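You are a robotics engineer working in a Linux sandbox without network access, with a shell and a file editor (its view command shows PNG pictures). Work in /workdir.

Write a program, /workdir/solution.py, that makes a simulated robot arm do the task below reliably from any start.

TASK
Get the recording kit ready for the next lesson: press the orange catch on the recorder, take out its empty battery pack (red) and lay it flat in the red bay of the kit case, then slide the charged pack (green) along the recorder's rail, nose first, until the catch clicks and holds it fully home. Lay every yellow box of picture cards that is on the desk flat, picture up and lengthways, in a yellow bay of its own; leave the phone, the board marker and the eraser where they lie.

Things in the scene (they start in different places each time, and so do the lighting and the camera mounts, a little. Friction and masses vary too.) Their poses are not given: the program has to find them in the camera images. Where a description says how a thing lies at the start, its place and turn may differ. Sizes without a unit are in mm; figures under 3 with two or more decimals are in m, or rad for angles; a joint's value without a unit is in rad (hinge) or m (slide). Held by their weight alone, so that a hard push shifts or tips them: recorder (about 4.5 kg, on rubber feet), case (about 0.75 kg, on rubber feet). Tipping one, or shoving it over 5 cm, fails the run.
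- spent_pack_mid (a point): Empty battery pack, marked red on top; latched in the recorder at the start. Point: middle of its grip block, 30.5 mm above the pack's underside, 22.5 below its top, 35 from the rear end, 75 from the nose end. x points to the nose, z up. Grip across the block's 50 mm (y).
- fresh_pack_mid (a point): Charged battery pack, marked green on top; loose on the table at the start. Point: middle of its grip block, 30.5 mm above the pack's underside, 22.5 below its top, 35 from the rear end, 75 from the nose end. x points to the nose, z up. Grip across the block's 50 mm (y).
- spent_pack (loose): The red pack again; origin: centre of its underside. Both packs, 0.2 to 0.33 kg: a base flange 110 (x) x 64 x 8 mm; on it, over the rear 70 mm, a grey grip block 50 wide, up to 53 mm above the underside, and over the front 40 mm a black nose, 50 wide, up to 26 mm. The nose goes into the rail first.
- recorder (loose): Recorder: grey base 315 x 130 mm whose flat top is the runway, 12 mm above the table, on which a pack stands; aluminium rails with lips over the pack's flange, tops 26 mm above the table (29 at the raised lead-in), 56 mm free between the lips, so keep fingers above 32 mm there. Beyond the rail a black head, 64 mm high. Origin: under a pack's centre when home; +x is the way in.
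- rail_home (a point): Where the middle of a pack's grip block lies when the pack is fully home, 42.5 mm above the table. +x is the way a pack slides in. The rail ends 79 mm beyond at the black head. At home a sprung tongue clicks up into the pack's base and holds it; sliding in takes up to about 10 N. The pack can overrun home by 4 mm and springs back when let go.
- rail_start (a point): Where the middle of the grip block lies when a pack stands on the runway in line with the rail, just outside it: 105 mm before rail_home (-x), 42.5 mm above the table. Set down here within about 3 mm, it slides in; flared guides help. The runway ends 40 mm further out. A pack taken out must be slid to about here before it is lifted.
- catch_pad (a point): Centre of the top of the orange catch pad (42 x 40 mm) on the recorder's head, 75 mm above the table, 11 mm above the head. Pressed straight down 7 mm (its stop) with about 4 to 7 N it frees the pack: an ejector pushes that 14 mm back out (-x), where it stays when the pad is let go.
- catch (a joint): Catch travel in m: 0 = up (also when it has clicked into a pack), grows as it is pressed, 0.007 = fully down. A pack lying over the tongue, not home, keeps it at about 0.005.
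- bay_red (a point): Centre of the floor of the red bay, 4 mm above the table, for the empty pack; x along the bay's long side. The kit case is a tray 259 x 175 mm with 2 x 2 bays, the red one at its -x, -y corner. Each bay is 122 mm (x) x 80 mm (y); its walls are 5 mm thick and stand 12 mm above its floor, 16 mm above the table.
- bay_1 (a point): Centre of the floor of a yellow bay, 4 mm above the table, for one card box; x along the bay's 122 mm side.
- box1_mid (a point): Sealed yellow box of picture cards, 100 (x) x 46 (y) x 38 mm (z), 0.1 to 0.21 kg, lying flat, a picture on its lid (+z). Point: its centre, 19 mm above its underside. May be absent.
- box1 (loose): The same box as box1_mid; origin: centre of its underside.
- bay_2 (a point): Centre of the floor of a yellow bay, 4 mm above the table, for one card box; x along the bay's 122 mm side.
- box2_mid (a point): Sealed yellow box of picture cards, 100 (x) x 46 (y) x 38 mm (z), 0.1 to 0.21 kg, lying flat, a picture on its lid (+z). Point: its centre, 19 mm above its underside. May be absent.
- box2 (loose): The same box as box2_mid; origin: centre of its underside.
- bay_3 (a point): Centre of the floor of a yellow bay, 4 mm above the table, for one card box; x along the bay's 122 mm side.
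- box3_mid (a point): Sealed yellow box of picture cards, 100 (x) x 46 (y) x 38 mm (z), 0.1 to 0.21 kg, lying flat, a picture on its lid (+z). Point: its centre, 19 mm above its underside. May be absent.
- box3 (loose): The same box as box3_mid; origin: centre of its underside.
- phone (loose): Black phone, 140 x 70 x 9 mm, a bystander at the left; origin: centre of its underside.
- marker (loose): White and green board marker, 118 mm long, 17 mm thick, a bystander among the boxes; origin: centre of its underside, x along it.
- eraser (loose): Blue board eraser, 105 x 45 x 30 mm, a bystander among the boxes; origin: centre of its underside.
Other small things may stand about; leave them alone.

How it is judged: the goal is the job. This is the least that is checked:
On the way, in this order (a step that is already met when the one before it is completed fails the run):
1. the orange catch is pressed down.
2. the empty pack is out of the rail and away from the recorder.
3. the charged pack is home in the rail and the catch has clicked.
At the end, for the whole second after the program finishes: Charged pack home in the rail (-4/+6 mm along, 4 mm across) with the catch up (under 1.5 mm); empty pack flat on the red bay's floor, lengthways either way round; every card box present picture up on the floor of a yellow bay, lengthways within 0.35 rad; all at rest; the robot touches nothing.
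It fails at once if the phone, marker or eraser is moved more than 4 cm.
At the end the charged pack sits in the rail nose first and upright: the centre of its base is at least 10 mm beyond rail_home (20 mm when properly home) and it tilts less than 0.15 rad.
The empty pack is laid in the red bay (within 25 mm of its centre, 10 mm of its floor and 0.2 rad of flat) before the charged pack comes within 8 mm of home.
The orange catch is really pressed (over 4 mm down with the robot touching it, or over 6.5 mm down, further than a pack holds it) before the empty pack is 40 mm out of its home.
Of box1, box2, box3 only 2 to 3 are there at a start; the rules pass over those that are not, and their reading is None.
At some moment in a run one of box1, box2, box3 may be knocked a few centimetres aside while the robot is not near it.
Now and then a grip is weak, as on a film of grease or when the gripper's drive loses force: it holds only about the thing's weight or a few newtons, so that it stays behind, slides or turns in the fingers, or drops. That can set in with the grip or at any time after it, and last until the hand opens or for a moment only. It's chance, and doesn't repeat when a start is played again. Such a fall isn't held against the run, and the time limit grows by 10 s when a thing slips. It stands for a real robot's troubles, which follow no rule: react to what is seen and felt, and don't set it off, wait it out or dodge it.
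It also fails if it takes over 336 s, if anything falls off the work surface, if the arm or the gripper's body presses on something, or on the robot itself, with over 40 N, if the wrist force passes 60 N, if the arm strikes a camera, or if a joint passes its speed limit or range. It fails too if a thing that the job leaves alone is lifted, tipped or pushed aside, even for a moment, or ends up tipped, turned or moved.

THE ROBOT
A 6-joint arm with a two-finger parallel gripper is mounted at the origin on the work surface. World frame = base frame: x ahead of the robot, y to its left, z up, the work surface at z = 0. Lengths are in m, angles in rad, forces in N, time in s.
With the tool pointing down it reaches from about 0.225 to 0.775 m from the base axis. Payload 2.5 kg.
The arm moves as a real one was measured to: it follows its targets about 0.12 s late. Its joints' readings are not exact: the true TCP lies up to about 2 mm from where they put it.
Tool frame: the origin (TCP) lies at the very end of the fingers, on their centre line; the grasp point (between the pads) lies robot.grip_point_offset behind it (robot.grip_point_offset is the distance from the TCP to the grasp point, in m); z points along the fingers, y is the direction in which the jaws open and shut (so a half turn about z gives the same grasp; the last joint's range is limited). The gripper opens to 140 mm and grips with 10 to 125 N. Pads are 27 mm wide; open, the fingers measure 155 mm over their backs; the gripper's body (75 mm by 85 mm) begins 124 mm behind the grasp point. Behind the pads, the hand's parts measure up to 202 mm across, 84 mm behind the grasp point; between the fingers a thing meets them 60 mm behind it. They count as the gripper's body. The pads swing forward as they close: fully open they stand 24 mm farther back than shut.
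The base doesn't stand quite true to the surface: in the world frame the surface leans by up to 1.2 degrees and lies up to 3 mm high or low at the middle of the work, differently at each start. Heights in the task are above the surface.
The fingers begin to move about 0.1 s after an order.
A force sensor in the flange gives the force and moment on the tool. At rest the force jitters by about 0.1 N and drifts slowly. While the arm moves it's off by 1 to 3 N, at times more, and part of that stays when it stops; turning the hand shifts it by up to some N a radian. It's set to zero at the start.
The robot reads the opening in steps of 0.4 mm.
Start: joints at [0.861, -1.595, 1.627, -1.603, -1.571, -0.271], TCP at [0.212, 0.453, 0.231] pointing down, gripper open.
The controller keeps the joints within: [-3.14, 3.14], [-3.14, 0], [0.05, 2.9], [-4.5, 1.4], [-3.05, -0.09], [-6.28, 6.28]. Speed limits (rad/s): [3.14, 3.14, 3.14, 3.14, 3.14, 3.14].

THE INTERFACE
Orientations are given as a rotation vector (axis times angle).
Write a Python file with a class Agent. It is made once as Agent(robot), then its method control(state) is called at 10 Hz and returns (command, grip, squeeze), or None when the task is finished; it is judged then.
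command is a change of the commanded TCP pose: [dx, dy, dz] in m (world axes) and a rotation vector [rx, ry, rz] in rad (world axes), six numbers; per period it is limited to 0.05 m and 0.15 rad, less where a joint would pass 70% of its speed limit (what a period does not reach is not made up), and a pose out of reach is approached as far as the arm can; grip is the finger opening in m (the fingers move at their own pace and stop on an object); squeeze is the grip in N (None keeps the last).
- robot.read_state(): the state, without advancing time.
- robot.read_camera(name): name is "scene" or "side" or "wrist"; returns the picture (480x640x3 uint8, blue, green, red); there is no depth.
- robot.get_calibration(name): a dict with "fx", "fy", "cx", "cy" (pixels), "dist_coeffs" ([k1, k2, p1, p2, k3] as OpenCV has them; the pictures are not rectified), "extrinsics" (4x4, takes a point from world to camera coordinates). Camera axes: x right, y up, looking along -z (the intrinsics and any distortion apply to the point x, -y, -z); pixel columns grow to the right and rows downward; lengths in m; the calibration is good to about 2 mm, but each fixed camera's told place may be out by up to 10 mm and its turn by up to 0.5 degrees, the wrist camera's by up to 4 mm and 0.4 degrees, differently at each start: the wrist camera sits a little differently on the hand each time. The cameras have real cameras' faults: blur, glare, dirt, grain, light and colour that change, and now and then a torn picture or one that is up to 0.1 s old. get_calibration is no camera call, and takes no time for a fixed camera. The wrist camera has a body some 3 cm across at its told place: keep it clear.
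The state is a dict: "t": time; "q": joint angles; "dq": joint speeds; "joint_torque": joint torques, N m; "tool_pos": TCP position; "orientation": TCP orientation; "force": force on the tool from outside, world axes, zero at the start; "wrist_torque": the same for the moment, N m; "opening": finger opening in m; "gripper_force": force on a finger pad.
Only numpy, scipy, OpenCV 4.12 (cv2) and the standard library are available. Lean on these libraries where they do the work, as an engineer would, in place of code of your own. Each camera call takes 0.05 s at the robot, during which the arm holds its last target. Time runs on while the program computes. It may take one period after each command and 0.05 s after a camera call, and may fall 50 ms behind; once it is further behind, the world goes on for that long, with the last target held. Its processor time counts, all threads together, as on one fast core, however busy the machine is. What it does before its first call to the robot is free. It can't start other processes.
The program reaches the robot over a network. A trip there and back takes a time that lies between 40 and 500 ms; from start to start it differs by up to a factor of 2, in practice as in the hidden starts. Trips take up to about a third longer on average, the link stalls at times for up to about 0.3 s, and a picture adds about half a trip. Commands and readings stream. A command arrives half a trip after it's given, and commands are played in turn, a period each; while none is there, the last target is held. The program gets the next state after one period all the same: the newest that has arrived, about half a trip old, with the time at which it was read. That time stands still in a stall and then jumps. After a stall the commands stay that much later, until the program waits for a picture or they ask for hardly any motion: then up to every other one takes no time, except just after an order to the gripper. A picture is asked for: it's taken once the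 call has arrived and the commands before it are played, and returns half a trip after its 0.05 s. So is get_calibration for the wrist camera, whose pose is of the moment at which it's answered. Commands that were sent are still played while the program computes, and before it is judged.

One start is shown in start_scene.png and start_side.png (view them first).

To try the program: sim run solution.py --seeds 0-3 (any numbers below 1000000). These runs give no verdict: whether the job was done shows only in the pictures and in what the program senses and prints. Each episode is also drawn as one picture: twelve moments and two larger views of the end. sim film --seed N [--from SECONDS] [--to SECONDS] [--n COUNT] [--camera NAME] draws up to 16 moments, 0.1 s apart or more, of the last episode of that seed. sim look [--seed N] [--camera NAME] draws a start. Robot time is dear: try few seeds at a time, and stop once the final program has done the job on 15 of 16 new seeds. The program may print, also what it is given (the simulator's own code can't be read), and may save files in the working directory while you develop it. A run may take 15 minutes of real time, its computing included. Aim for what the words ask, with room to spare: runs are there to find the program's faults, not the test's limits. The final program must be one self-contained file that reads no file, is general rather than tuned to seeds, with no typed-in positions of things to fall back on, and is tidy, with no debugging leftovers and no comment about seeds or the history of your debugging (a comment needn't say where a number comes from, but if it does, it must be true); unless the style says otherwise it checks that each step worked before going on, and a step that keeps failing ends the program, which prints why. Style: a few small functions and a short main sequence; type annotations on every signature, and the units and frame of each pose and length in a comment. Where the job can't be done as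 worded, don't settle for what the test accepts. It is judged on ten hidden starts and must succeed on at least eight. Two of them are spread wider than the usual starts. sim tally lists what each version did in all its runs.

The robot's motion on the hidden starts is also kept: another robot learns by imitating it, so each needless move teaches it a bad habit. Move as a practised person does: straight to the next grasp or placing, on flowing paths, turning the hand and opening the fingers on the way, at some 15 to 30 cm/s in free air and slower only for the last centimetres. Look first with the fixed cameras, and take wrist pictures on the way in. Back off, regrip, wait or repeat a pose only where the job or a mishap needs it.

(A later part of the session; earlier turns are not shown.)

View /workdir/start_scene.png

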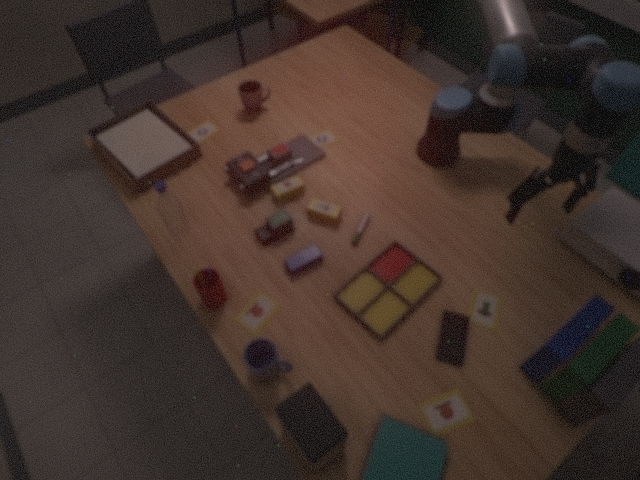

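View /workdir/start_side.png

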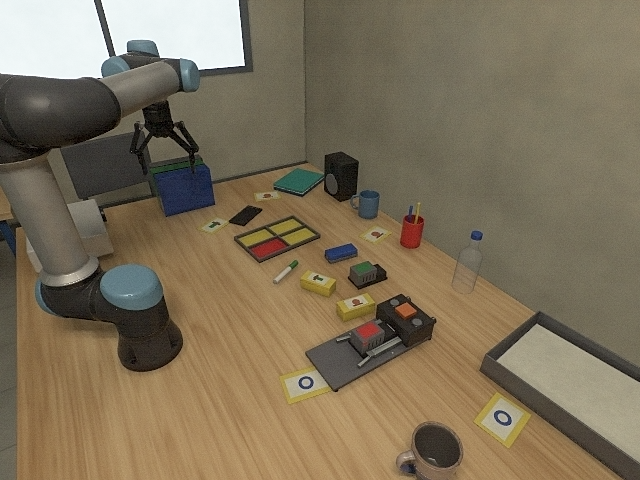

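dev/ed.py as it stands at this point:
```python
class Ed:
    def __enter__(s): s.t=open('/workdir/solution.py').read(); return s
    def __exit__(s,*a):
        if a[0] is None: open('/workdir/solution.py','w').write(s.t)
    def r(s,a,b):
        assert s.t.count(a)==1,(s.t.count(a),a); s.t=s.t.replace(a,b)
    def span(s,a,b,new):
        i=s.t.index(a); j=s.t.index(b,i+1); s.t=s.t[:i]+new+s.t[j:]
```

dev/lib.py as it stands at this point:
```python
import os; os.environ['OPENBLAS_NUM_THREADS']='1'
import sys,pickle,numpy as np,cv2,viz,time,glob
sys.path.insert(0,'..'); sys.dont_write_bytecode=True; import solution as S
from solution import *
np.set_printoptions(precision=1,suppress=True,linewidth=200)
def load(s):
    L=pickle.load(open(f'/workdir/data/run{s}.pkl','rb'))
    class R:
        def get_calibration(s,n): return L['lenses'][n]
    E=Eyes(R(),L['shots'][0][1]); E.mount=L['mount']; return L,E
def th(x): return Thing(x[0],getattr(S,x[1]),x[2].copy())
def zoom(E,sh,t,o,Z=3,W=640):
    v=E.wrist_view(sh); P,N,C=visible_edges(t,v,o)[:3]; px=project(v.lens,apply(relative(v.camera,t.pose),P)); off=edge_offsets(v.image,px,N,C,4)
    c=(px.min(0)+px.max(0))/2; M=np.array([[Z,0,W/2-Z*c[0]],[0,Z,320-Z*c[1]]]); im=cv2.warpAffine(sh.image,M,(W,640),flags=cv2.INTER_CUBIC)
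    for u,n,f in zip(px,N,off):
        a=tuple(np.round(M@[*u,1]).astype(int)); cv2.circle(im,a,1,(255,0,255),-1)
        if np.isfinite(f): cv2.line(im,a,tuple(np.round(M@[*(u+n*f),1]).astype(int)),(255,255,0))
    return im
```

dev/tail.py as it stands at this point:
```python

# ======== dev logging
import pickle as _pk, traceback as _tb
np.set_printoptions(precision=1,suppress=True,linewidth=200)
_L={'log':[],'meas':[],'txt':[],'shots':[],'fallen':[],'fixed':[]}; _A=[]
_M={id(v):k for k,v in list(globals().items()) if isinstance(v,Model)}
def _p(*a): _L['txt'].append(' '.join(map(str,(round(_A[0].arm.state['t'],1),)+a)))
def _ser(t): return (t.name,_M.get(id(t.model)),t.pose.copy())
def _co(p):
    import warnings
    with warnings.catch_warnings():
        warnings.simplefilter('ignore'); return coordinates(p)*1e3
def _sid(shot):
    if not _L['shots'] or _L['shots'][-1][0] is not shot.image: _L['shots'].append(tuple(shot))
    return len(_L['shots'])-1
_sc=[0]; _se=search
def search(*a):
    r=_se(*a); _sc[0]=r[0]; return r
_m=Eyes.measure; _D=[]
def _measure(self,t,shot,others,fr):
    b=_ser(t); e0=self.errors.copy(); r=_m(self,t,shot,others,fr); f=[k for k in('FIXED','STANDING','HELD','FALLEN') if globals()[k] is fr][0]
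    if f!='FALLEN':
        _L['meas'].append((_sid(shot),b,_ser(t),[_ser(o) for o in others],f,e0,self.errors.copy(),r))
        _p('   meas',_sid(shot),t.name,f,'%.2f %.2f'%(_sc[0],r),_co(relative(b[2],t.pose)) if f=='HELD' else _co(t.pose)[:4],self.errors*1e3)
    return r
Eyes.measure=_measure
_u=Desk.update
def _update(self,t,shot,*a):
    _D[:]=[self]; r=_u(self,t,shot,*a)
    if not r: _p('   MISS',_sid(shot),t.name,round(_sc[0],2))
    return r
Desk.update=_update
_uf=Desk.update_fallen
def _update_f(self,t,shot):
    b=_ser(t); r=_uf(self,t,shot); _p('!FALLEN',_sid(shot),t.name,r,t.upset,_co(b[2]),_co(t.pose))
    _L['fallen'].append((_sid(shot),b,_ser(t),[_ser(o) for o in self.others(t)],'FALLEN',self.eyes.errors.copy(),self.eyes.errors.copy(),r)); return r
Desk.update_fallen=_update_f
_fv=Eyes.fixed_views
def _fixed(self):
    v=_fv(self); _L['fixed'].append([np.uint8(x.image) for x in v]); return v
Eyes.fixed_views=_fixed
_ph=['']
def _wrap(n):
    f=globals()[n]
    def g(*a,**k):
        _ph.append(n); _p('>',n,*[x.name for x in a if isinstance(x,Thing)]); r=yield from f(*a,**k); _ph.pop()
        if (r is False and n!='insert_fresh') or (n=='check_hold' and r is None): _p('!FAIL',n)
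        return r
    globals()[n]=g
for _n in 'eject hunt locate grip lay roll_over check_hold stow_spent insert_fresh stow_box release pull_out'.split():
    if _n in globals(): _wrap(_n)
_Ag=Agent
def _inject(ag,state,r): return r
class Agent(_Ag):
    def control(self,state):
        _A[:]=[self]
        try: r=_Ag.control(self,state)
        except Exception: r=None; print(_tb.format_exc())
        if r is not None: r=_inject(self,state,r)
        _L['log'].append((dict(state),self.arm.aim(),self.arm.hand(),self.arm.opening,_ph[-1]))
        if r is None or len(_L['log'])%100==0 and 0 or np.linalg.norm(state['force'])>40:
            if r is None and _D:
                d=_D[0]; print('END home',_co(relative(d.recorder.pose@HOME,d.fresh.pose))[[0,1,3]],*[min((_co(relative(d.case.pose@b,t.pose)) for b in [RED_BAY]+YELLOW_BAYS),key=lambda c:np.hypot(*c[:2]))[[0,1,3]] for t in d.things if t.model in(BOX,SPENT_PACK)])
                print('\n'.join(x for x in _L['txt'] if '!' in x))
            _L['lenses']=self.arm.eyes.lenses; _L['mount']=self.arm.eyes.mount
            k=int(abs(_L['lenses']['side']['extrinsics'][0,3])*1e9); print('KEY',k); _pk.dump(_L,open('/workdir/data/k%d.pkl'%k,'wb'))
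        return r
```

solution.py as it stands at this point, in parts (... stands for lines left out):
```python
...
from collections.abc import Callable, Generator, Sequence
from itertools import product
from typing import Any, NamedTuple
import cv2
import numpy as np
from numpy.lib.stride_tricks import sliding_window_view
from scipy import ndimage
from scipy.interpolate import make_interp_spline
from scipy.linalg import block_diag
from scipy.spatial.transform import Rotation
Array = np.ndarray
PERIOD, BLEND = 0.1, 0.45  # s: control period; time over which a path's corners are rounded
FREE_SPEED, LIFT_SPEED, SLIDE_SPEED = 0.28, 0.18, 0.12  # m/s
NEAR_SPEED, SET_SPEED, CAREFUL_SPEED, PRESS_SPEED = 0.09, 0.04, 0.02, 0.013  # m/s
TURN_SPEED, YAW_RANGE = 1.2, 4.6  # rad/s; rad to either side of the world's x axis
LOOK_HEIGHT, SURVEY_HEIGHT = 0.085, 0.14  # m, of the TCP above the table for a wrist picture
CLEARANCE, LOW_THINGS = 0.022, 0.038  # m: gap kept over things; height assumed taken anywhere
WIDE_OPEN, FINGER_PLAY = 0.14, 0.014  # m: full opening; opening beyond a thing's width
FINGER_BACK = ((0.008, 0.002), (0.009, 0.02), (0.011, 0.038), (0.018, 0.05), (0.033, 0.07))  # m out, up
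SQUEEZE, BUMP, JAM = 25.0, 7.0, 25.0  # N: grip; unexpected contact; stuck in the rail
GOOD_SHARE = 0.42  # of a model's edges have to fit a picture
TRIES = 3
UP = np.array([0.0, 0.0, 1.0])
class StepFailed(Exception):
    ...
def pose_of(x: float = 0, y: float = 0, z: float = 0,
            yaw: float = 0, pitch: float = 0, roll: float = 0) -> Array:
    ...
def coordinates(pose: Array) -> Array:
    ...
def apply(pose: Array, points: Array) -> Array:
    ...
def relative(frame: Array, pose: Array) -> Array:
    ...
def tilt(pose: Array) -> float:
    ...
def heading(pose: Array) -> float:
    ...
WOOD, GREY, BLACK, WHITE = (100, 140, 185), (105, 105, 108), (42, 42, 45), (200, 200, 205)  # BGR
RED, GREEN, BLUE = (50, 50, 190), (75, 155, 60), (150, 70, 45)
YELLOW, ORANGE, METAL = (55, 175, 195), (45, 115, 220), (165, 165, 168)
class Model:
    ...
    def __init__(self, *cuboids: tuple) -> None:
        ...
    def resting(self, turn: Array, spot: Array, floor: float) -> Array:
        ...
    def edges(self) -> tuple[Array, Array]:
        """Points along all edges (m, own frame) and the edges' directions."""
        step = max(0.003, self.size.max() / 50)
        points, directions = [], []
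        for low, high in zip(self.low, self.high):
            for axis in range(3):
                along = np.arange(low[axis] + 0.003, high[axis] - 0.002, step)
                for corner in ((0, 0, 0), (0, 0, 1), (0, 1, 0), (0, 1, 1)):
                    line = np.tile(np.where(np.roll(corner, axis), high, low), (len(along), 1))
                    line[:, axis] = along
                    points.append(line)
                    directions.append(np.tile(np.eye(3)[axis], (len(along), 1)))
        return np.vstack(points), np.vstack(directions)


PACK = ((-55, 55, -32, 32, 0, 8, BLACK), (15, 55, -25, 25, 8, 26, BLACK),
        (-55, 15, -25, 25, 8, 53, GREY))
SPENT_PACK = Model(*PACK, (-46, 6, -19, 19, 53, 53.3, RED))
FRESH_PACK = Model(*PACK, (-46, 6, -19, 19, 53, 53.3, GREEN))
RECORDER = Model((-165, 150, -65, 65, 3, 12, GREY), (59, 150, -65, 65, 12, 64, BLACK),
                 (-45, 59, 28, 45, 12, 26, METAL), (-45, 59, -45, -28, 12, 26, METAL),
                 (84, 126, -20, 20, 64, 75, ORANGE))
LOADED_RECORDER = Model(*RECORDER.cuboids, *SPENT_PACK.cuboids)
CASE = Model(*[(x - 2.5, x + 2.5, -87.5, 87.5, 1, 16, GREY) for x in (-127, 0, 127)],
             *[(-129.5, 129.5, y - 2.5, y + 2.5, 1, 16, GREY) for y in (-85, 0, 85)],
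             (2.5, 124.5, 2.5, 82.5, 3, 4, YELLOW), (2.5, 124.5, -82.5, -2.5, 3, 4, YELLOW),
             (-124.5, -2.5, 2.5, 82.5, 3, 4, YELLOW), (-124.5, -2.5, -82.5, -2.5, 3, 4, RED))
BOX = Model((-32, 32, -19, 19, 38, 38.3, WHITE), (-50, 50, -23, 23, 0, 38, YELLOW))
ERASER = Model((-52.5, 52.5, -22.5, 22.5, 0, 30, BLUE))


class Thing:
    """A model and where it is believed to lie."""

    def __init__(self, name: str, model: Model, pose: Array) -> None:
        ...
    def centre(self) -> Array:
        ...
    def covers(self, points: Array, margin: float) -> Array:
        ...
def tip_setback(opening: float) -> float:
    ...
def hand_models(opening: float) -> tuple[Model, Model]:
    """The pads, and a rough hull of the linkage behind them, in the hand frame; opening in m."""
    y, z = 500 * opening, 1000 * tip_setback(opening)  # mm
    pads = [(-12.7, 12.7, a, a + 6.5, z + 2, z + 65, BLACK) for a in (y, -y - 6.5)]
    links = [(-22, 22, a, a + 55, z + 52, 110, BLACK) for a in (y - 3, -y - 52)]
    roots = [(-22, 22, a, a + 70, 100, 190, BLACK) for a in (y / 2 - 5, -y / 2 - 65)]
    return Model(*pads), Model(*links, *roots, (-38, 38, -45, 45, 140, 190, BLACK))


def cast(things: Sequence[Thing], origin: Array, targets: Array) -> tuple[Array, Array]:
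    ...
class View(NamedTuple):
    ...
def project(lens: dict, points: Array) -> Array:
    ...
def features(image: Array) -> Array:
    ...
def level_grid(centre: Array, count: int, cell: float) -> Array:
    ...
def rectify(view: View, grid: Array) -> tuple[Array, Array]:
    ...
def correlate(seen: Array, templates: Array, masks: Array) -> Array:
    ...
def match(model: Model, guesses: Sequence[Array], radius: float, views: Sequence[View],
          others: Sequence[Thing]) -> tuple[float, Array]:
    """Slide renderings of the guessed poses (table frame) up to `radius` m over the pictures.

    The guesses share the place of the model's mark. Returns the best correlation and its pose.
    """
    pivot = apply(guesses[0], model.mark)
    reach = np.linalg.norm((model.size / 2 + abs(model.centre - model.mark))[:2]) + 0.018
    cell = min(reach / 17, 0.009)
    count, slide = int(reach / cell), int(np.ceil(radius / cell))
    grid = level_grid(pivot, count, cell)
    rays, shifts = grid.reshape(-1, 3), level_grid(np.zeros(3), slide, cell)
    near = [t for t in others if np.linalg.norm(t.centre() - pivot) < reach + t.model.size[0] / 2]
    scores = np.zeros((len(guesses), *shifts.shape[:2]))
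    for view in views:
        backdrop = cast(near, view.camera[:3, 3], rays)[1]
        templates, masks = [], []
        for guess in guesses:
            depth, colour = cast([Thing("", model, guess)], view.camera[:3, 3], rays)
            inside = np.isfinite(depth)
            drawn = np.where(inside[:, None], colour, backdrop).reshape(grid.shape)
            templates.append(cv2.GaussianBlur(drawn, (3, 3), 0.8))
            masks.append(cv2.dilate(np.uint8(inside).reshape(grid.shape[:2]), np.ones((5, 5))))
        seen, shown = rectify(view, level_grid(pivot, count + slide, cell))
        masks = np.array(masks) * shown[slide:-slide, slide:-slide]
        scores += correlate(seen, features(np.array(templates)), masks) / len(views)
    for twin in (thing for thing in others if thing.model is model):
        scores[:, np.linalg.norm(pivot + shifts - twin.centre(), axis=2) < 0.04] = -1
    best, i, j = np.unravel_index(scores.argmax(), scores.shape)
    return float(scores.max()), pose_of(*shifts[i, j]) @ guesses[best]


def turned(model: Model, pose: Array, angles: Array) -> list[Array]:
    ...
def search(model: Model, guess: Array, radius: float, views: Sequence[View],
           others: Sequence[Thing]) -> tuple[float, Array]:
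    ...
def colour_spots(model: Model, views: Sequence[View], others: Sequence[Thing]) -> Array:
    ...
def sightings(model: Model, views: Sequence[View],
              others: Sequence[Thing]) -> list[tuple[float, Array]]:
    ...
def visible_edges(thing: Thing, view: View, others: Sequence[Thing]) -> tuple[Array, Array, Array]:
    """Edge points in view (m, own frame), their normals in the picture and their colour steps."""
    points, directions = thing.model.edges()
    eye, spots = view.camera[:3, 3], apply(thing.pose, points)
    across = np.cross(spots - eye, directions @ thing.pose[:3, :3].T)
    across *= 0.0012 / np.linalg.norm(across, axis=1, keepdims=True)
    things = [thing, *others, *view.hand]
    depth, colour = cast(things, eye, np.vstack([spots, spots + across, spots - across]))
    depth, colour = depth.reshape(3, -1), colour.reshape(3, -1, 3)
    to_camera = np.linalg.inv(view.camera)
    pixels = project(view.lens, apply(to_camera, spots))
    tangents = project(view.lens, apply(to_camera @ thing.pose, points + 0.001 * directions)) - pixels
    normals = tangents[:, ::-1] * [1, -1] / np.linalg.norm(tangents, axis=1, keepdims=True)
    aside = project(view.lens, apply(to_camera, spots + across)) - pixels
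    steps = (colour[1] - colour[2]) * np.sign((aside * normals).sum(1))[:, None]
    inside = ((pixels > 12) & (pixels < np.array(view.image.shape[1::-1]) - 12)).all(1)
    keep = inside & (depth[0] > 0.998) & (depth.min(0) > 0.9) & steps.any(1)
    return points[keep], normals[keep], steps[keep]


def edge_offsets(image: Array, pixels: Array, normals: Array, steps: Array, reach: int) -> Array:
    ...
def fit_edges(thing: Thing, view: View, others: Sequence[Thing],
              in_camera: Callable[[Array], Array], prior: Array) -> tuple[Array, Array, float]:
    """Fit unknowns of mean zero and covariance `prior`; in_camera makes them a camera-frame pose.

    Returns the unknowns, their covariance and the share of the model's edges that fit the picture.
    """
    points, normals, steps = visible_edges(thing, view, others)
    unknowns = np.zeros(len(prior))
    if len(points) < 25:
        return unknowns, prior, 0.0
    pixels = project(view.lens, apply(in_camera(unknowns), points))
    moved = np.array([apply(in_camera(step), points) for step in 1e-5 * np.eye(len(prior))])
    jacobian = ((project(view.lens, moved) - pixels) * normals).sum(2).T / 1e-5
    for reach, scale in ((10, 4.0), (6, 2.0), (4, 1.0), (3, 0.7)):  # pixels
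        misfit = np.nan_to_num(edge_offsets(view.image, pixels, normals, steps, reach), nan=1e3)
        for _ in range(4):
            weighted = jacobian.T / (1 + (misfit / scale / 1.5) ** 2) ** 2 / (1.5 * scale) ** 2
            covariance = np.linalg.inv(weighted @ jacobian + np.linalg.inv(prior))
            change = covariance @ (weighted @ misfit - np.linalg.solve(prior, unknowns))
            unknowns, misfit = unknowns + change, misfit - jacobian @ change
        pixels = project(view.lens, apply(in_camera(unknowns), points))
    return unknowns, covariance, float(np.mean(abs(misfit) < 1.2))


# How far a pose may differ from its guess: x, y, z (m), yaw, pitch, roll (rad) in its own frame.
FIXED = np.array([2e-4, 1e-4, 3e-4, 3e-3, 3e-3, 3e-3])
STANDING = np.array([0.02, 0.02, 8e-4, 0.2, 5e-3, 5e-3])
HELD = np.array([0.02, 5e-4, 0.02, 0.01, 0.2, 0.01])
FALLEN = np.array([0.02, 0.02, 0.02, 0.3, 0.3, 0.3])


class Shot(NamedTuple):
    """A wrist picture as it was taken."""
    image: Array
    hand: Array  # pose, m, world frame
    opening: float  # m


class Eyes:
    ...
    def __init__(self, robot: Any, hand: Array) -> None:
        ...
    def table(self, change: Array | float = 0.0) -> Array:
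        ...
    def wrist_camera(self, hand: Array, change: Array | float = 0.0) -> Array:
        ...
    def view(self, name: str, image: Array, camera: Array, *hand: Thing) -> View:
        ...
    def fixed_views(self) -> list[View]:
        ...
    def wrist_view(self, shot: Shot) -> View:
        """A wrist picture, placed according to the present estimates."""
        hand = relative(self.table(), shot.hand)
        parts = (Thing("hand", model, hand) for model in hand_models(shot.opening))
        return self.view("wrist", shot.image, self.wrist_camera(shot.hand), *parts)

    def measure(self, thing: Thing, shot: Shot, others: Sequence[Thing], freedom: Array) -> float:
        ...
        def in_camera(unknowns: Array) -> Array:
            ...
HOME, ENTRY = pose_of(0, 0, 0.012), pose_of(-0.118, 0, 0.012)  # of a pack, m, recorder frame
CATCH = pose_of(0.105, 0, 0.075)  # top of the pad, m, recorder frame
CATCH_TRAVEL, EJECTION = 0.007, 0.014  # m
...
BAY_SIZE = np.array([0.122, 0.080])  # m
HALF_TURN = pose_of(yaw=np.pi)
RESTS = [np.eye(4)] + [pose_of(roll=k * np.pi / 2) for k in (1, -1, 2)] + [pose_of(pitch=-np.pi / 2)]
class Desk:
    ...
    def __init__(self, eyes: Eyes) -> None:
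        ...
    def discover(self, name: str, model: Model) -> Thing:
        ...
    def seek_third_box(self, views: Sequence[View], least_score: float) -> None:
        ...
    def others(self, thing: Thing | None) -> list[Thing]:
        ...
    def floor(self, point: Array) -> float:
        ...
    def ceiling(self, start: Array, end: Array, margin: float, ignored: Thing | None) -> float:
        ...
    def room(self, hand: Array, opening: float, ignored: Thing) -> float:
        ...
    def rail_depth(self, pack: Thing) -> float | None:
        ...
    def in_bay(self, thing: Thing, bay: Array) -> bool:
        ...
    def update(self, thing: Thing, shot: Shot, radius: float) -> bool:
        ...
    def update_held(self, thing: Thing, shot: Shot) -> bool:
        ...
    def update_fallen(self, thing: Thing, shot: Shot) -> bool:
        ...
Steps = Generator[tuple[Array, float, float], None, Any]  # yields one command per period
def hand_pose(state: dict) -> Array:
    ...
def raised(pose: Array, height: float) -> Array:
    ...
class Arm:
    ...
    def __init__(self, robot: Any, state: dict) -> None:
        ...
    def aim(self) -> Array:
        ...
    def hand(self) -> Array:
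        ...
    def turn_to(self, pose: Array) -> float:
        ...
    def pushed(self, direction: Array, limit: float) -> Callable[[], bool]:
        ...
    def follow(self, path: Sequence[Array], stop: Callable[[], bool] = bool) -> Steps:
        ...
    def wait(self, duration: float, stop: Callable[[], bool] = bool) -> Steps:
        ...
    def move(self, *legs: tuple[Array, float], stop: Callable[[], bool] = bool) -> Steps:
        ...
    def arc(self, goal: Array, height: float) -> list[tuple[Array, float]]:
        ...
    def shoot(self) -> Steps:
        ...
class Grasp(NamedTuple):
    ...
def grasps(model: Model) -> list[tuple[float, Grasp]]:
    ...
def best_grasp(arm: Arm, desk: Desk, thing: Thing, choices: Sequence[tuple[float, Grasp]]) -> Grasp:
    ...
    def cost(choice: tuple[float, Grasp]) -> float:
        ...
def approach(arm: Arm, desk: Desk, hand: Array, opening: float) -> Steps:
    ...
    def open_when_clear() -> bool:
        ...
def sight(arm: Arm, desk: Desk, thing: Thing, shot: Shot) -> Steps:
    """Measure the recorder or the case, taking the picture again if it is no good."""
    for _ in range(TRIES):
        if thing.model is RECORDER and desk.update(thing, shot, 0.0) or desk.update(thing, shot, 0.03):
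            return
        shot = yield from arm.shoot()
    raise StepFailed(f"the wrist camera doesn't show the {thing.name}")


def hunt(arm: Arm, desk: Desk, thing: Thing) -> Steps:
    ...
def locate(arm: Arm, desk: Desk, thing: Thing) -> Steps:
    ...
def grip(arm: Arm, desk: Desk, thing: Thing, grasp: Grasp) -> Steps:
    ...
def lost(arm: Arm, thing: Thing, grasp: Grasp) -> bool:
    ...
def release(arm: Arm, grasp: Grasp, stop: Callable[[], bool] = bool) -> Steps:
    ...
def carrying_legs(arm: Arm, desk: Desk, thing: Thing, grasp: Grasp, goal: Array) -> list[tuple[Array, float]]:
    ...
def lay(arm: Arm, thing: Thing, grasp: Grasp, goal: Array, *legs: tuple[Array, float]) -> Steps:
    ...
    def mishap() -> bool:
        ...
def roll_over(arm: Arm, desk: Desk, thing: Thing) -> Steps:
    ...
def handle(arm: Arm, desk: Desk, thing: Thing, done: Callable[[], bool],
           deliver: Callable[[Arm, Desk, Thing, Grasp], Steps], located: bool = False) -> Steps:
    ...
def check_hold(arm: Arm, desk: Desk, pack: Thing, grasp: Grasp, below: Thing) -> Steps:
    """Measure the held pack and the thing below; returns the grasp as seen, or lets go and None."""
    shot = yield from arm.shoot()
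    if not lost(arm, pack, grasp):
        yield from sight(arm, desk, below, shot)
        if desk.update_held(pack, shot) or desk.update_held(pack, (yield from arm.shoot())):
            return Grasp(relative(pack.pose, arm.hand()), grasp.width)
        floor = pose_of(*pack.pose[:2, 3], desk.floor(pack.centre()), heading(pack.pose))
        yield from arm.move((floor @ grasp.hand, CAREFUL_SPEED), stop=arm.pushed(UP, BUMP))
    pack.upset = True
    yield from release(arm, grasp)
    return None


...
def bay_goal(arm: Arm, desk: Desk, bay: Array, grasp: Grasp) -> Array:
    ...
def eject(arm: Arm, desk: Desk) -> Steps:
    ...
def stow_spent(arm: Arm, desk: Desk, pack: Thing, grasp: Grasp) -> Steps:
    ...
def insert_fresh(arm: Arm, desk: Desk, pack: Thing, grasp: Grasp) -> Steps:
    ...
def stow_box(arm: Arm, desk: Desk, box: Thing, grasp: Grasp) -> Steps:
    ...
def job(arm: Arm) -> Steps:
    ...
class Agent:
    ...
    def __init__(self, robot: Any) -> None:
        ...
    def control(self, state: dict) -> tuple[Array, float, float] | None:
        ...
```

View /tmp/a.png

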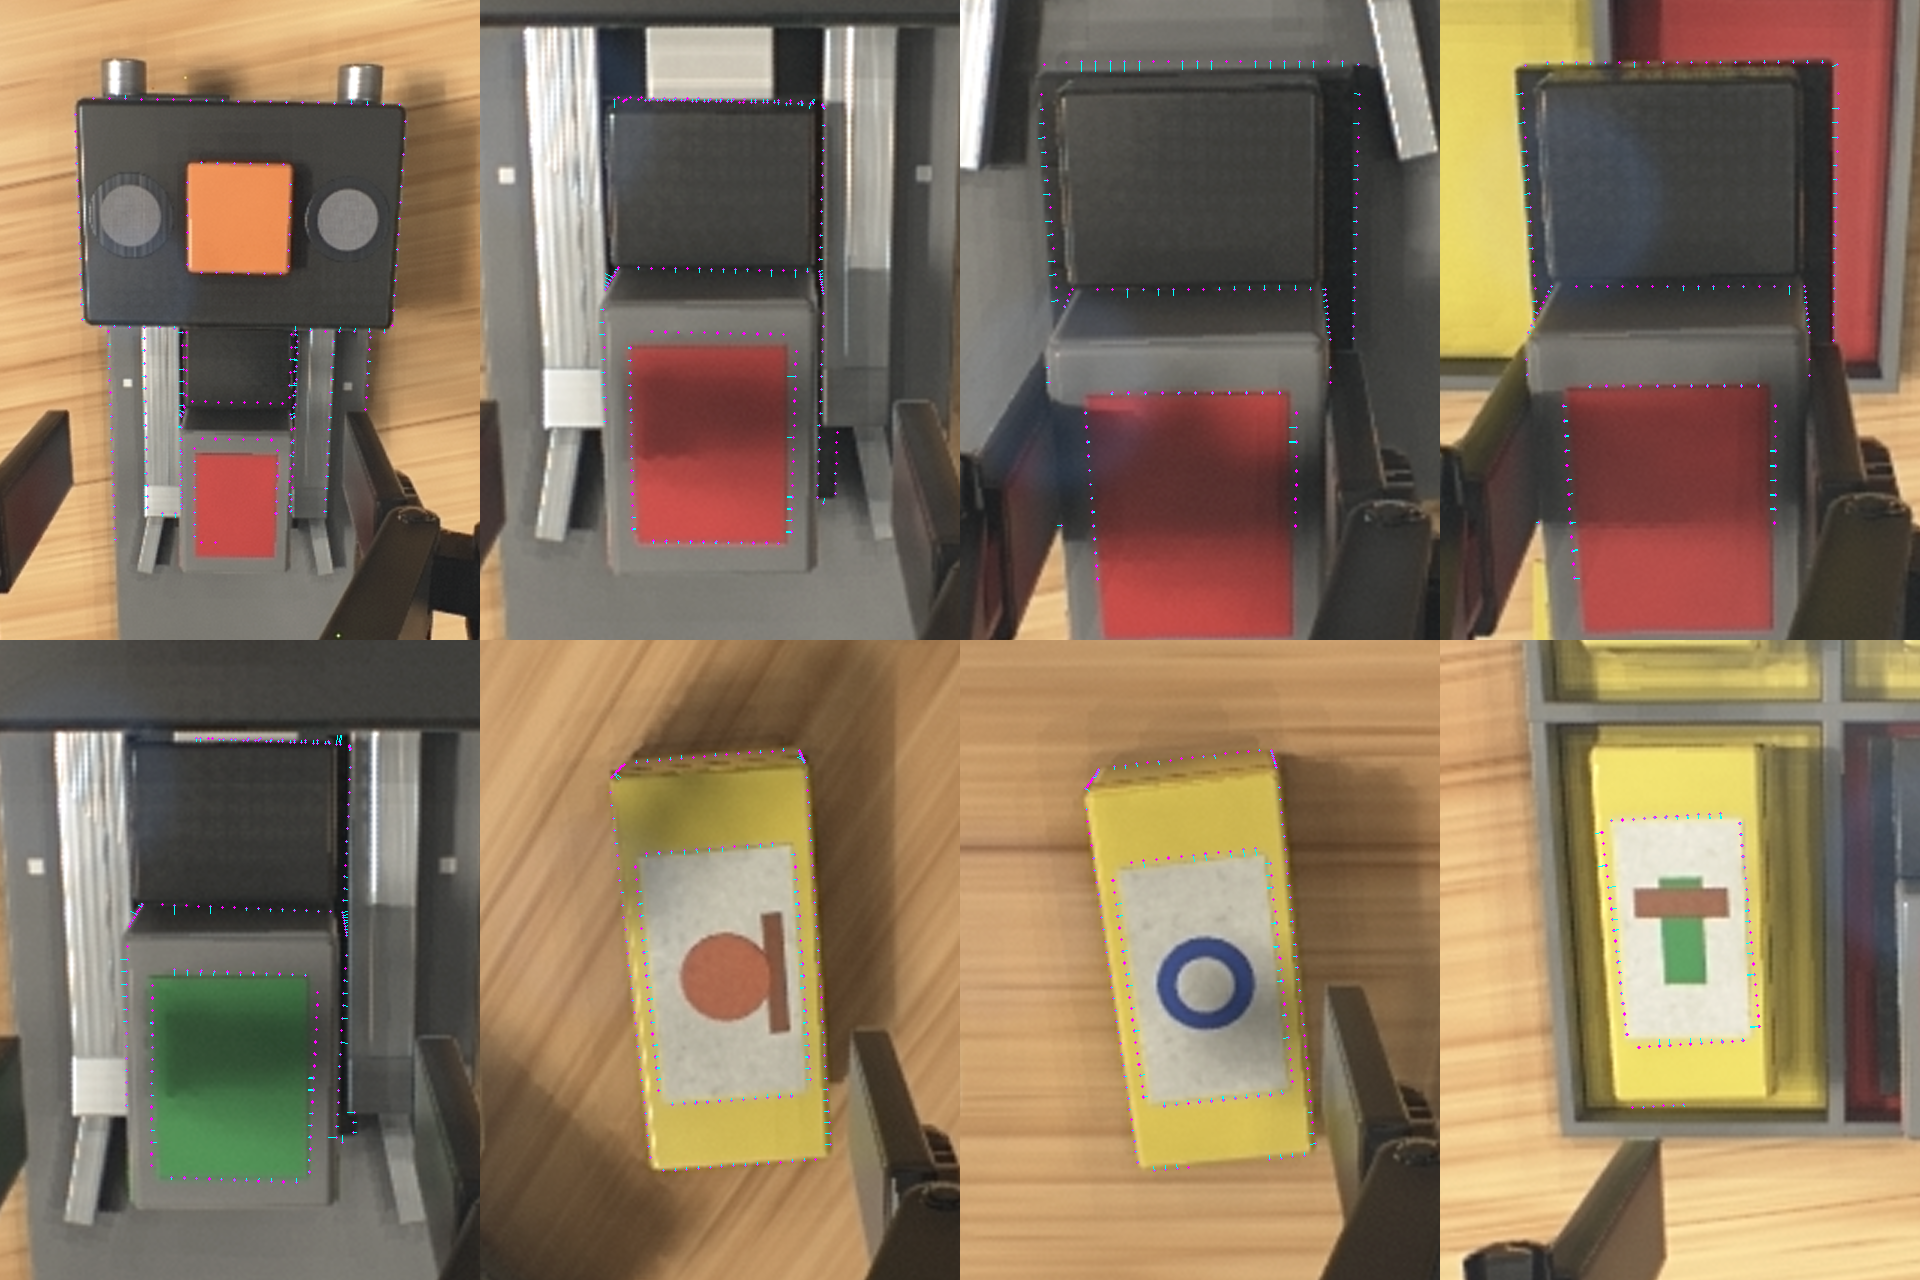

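```bash
cd /workdir/dev; python3 - <<'E'
from ed import Ed
with Ed() as e:
    e.t=e.t.replace("(-46, 6, -19, 19, 53, 53.3,","(-45, 5, -18, 18, 53.3, 53.3,").replace("(-32, 32, -19, 19, 38, 38.3,","(-31, 31, -18, 18, 38.3, 38.3,")
    e.r("        return np.vstack(points), np.vstack(directions)","        return np.hsplit(np.unique(np.hstack([np.vstack(points), np.vstack(directions)]), axis=0), 2)")
    e.r("for a in (y / 2 - 5, -y / 2 - 65)","for a in (y / 3 + 8, -y / 3 - 78)")
    e.r('''    normals = tangents[:, ::-1] * [1, -1] / np.linalg.norm(tangents, axis=1, keepdims=True)
''','''    lengths = np.linalg.norm(tangents, axis=1)
    normals = tangents[:, ::-1] * [1, -1] / lengths[:, None]
''')
    e.r("& steps.any(1)\n","& steps.any(1) & (lengths > 0.6)\n")
    e.r("        backdrop = cast(near, view.camera[:3, 3], rays)[1]\n","        distance, backdrop = cast(near, view.camera[:3, 3], rays)\n")
    e.r("        masks = np.array(masks) * shown[slide:-slide, slide:-slide]\n","        masks = np.array(masks) * shown[slide:-slide, slide:-slide]\n")
    e.r("        distance, backdrop = cast(near, view.camera[:3, 3], rays)\n","        backdrop = cast(near, view.camera[:3, 3], rays)[1]\n")
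    e.r("    opening: float  # m\n","    opening: float  # m\n    held: tuple[Thing, ...] = ()  # what is between the fingers\n")
    e.r("self.wrist_camera(shot.hand), *parts)","self.wrist_camera(shot.hand), *parts, *shot.held)")
    e.r("sight(arm, desk, below, shot)","sight(arm, desk, below, shot._replace(held=(pack,)))")
    e.r('''        shot = yield from arm.shoot()
    raise''','''        shot = (yield from arm.shoot())._replace(held=shot.held)
    raise''')
E
sed -i 's/append(tuple(shot))/append(tuple(shot)[:3])/' tail.py
cat > replay.py <<'E'
from lib import *
acc={}; verbose='-v' in sys.argv; rows=[]
for s in [a for a in sys.argv[1:] if a[0]!='-']:
    L,E=load(s); sh=Shot(*L['shots'][0]); E.measure(E.wrist_view(sh).hand[0],sh,[],FIXED); rec=None; out=''; lo=1
    touch=[st['tool_pos'] for st,a,h,o,ph in L['log'] if ph=='eject' and st['gripper_force']>1]
    for m in L['meas'][1:]:
        sh=Shot(*L['shots'][m[0]]); t=th(m[1]); o=[th(x) for x in m[3]]; b=t.pose.copy()
        if m[4]=='HELD':
            e=E.errors; E.errors=m[5]; W=E.table()@t.pose; E.errors=e; t.pose=b=relative(E.table(),W)
        r=E.measure(t,sh,o,getattr(S,m[4]))
        if t.name=='recorder':
            if rec is None and touch: out+=' touch %.1f'%(apply(np.linalg.inv(E.table()),touch[0])[2]*1e3)
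            rec=t.pose
        c=coordinates(relative(b,t.pose) if m[4]=='HELD' else relative(rec,t.pose) if 'pack' in t.name and t.pose[2,3]>.01 else t.pose)*1e3
        if m[4]=='HELD': out+=' H'+str(c[[0,2,4]])
        elif 'pack' in t.name and t.pose[2,3]>.01: out+=' R'+str(c[[0,1,3]])
        if verbose: print(m[0],t.name,m[4],'%.2f'%r,c,E.errors*1e3)
        rows.append((t.name,m[4],r,s,m[0]))
        if r>.5 and m[4]!='HELD': viz.resid(S,t,E.wrist_view(sh),o,acc)
    print(s,out,'final touch %.1f'%(apply(np.linalg.inv(E.table()),touch[0])[2]*1e3) if touch else '',E.errors[3:]*1e3)
for k in sorted({r[:2] for r in rows}):
    a=sorted((round(r[2],2),)+r[3:] for r in rows if r[:2]==k); print(k,a[:4],a[len(a)//2][0])
if '-r' in sys.argv: viz.report(acc,20)
E
python3 replay.py 2 3 -v -r
```

```text
1 recorder STANDING 0.63 [ 561.8  261.3    0.  -203.3    0.     0. ] [-0.9  1.7  1.3 -0.1  0.7  1.8  1.  21.   5.5]
2 recorder STANDING 0.70 [ 562.   261.7    0.  -200.2    0.     0. ] [-1.   1.7  1.4 -0.1  0.2  2.2 -0.  23.8  9.4]
2 empty pack STANDING 0.70 [-14.6  -1.4  12.  -26.6   0.    0. ] [-0.9  1.7  1.4 -0.1  0.5  1.8  0.8 24.4  8.7]
3 recorder STANDING 0.60 [ 563.4  261.7    0.  -197.4    0.     0. ] [-0.9  1.8  1.3 -0.1  0.4  1.3  0.8 22.7  8.7]
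3 empty pack HELD 0.85 [  2.6  -0.    2.   -0.  -66.5   0. ] [-0.9  1.8  1.3 -0.1  0.4  1.3  0.8 22.7  8.7]
4 kit case STANDING 0.52 [ 543.  -332.9    0.  -128.4    0.     0. ] [-0.7  2.   1.3  0.1  1.5  0.5  0.1 16.2  9.3]
4 empty pack HELD 0.67 [-1.2 -0.   2.2 -0.  81.4  0. ] [-0.7  2.   1.3  0.1  1.5  0.5  0.1 16.2  9.3]
5 charged pack STANDING 0.84 [478.5  15.8   0.  224.9   0.    0. ] [-0.6  2.1  1.3  0.1  1.7  0.2 -0.2 13.6  9.5]
6 recorder STANDING 0.73 [ 563.9  262.1    0.  -201.3    0.     0. ] [-0.6  2.2  1.3  0.1  2.  -0.7 -0.2 12.5  9.6]
6 charged pack HELD 0.67 [  0.7   0.   -1.   -0.  -28.3  -0. ] [-0.6  2.2  1.3  0.1  2.  -0.7 -0.2 12.5  9.6]
7 recorder STANDING 0.74 [ 562.4  261.7    0.  -201.7    0.     0. ] [-0.6  2.2  1.3  0.1  1.6 -0.5 -0.2 15.1  9.6]
7 charged pack STANDING 0.61 [ -0.4  -0.8  12.  -38.8   0.    0. ] [-0.6  2.2  1.3  0.1  1.9 -0.4 -0.1 15.   9.7]
8 card box STANDING 0.78 [ 639.6   62.3    0.  2220.     0.     0. ] [-0.6  2.3  1.2  0.1  1.8 -1.1 -0.2 15.4  9.6]
9 card box STANDING 0.76 [ 688.2  -82.2    0.  1880.1    0.     0. ] [-0.6  2.5  1.2  0.1  1.9 -1.8 -0.2 16.7 10. ]
10 card box STANDING 0.70 [ 514.9 -164.5    0.   114.4    0.     0. ] [-0.5  2.5  1.2  0.1  2.3 -1.9 -0.6 15.9 11.3]
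10 card box STANDING 0.68 [ 487.7 -281.7    4.  3012.6    0.     0. ] [-0.5  2.5  1.2  0.1  2.3 -1.9 -0.6 15.9 11.3]
11 kit case STANDING 0.50 [ 541.8 -332.3    0.  -134.6    0.     0. ] [-0.5  2.5  1.2  0.1  2.1 -2.  -0.7 15.6 11.4]
11 empty pack STANDING 0.71 [ 474.2 -367.     4.  -102.9    0.     0. ] [-0.5  2.5  1.2  0.   2.1 -1.9 -0.9 14.9 12. ]
11 card box STANDING 0.86 [ 611.6 -298.4    4.  3014.9    0.     0. ] [-0.5  2.5  1.2  0.   2.  -1.9 -0.8 14.8 11.9]
11 card box STANDING 0.98 [ 600.9 -383.3    4.  -131.6    0.     0. ] [-0.6  2.5  1.2  0.1  2.  -1.9 -0.8 14.8 11.9]
11 card box STANDING 0.85 [ 487.2 -283.2    4.  3022.2    0.     0. ] [-0.5  2.5  1.2  0.1  2.2 -1.9 -0.9 14.6 12. ]
2  touch 79.0 R[-14.6  -1.4 -26.6] H[  2.6   2.  -66.5] H[-1.2  2.2 81.4] H[  0.7  -1.  -28.3] R[ -0.4  -0.8 -38.8] final touch 78.2 [ 0.1  2.2 -1.9 -0.9 14.6 12. ]
1 recorder STANDING 0.67 [ 461.8 -251.8    0.    50.4    0.     0. ] [-0.1 -0.2 -1.7 -1.2  0.2  0.7 -4.2  8.5  9.7]
2 recorder STANDING 0.82 [ 462.1 -251.3    0.    50.4    0.     0. ] [-0.1 -0.3 -1.7 -1.2  0.2  1.1 -4.4 10.1 10.8]
2 empty pack STANDING 0.62 [-15.7   0.9  12.   15.8   0.    0. ] [-0.1 -0.3 -1.7 -1.2 -0.   1.1 -4.  10.6 12.2]
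3 recorder STANDING 0.65 [ 463.4 -251.3    0.    52.6    0.     0. ] [-0.1 -0.3 -1.7 -1.2  0.1  0.9 -4.2  7.8 11.3]
3 empty pack HELD 0.68 [-1.3  0.   3.7  0.  33.2  0. ] [-0.1 -0.3 -1.7 -1.2  0.1  0.9 -4.2  7.8 11.3]
4 kit case STANDING 0.33 [ 552.3  261.4    0.  -113.     0.     0. ] [-0.1 -0.3 -1.7 -1.2  0.1  0.9 -4.2  7.8 11.3]
5 kit case STANDING 0.23 [ 546.3  268.5    0.  -128.7    0.     0. ] [-0.1 -0.3 -1.7 -1.2  0.1  0.9 -4.2  7.8 11.3]
6 kit case STANDING 0.34 [ 553.3  260.9    0.  -110.9    0.     0. ] [-0.1 -0.3 -1.7 -1.2  0.1  0.9 -4.2  7.8 11.3]
3  touch 78.9 R[-15.7   0.9  15.8] H[-1.3  3.7 33.2] final touch 79.2 [-1.2  0.1  0.9 -4.2  7.8 11.3]
('card box', 'STANDING') [(0.68, '2', 10), (0.7, '2', 10), (0.76, '2', 9), (0.78, '2', 8)] 0.78
('charged pack', 'HELD') [(0.67, '2', 6)] 0.67
('charged pack', 'STANDING') [(0.61, '2', 7), (0.84, '2', 5)] 0.84
('empty pack', 'HELD') [(0.67, '2', 4), (0.68, '3', 3), (0.85, '2', 3)] 0.68
('empty pack', 'STANDING') [(0.62, '3', 2), (0.7, '2', 2), (0.71, '2', 11)] 0.7
('kit case', 'STANDING') [(0.23, '3', 5), (0.33, '3', 4), (0.34, '3', 6), (0.5, '2', 11)] 0.34
('recorder', 'STANDING') [(0.6, '2', 3), (0.63, '2', 1), (0.65, '3', 3), (0.67, '3', 1)] 0.7
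car x -31.0 38.3 n 66 found 0.91  q -0.04 0.03 0.13
car x 31.0 38.3 n 55 found 0.87  q -0.05 0.12 0.32
car x 50.0 38.0 n 28 found 0.86  q -0.48 -0.40 -0.32
car y -23.0 38.0 n 96 found 0.79  q 0.14 0.25 0.38
car y -18.0 38.3 n 112 found 0.88  q -0.12 -0.00 0.13
car y 18.0 38.3 n 115 found 0.87  q -0.09 0.03 0.16
car y 23.0 38.0 n 112 found 0.88  q -0.37 -0.25 -0.08
cha x 15.0 26.0 n 30 found 0.83  q -0.45 -0.23 -0.13
cha x 55.0 0.0 n 29 found 0.90  q -0.43 -0.14 -0.11
cha x 55.0 8.0 n 61 found 0.93  q 0.12 0.65 0.71
cha y -32.0 8.0 n 38 found 1.00  q 0.11 0.27 0.34
cha y -25.0 53.0 n 35 found 0.97  q -0.05 0.15 0.40
cha y -18.0 53.3 n 30 found 0.87  q -0.07 0.00 0.20
cha y 25.0 53.0 n 36 found 0.94  q -0.24 -0.09 0.07
cha y 32.0 8.0 n 35 found 0.97  q -0.34 -0.29 -0.06
emp x -45.0 53.3 n 33 found 0.79  q -0.42 0.07 0.30
emp x 15.0 26.0 n 45 found 0.49  q -0.66 0.96 1.20
emp x 55.0 0.0 n 37 found 0.84  q -0.68 -0.22 0.30
emp x 55.0 8.0 n 69 found 0.87  q -0.28 0.25 0.66
emp y -32.0 8.0 n 28 found 0.82  q -0.04 0.07 0.17
emp y -25.0 53.0 n 52 found 0.85  q -0.38 -0.18 0.29
emp y -18.0 53.3 n 45 found 0.87  q -0.10 -0.04 0.07
emp y 18.0 53.3 n 45 found 0.84  q -0.30 -0.02 0.37
emp y 25.0 53.0 n 38 found 0.95  q -0.06 0.08 0.19
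emp y 32.0 8.0 n 35 found 0.69  q -0.34 -0.01 0.27
kit x -2.5 16.0 n 30 found 0.80  q -1.69 -1.64 -1.62
kit x 2.5 4.0 n 30 found 0.87  q -0.15 -0.10 -0.09
kit y -87.5 16.0 n 43 found 0.79  q -0.29 -0.10 0.06
kit y 82.5 4.0 n 41 found 0.88  q -0.91 -0.46 0.11
kit y 87.5 16.0 n 43 found 0.79  q -0.10 0.11 0.27
rec x -45.0 26.0 n 28 found 0.96  q -0.40 -0.19 0.06
rec x 59.0 64.0 n 78 found 0.86  q 0.38 0.66 0.95
rec x 84.0 75.0 n 30 found 0.87  q -0.13 0.17 0.25
rec x 126.0 75.0 n 30 found 1.00  q -0.31 -0.05 0.14
rec x 150.0 64.0 n 60 found 0.87  q -0.20 0.08 0.41
rec y -65.0 12.0 n 155 found 0.78  q -0.56 0.01 0.27
rec y -65.0 64.0 n 67 found 0.96  q 0.13 0.36 0.52
rec y -45.0 26.0 n 114 found 0.89  q -0.70 -0.47 -0.14
rec y -28.0 12.0 n 66 found 0.95  q -0.46 -0.34 -0.25
rec y -28.0 26.0 n 110 found 0.92  q 0.01 0.12 0.23
rec y -20.0 75.0 n 30 found 0.83  q -0.08 0.07 0.15
rec y 20.0 75.0 n 30 found 0.90  q -0.42 -0.30 -0.08
rec y 28.0 12.0 n 57 found 0.39  q 2.05 2.14 2.23
rec y 28.0 26.0 n 32 found 0.91  q 0.39 0.57 0.73
rec y 45.0 26.0 n 116 found 0.95  q 0.66 0.83 1.04
rec y 65.0 12.0 n 182 found 0.85  q -0.32 -0.09 0.11
rec y 65.0 64.0 n 67 found 0.88  q -0.58 -0.30 -0.22
```

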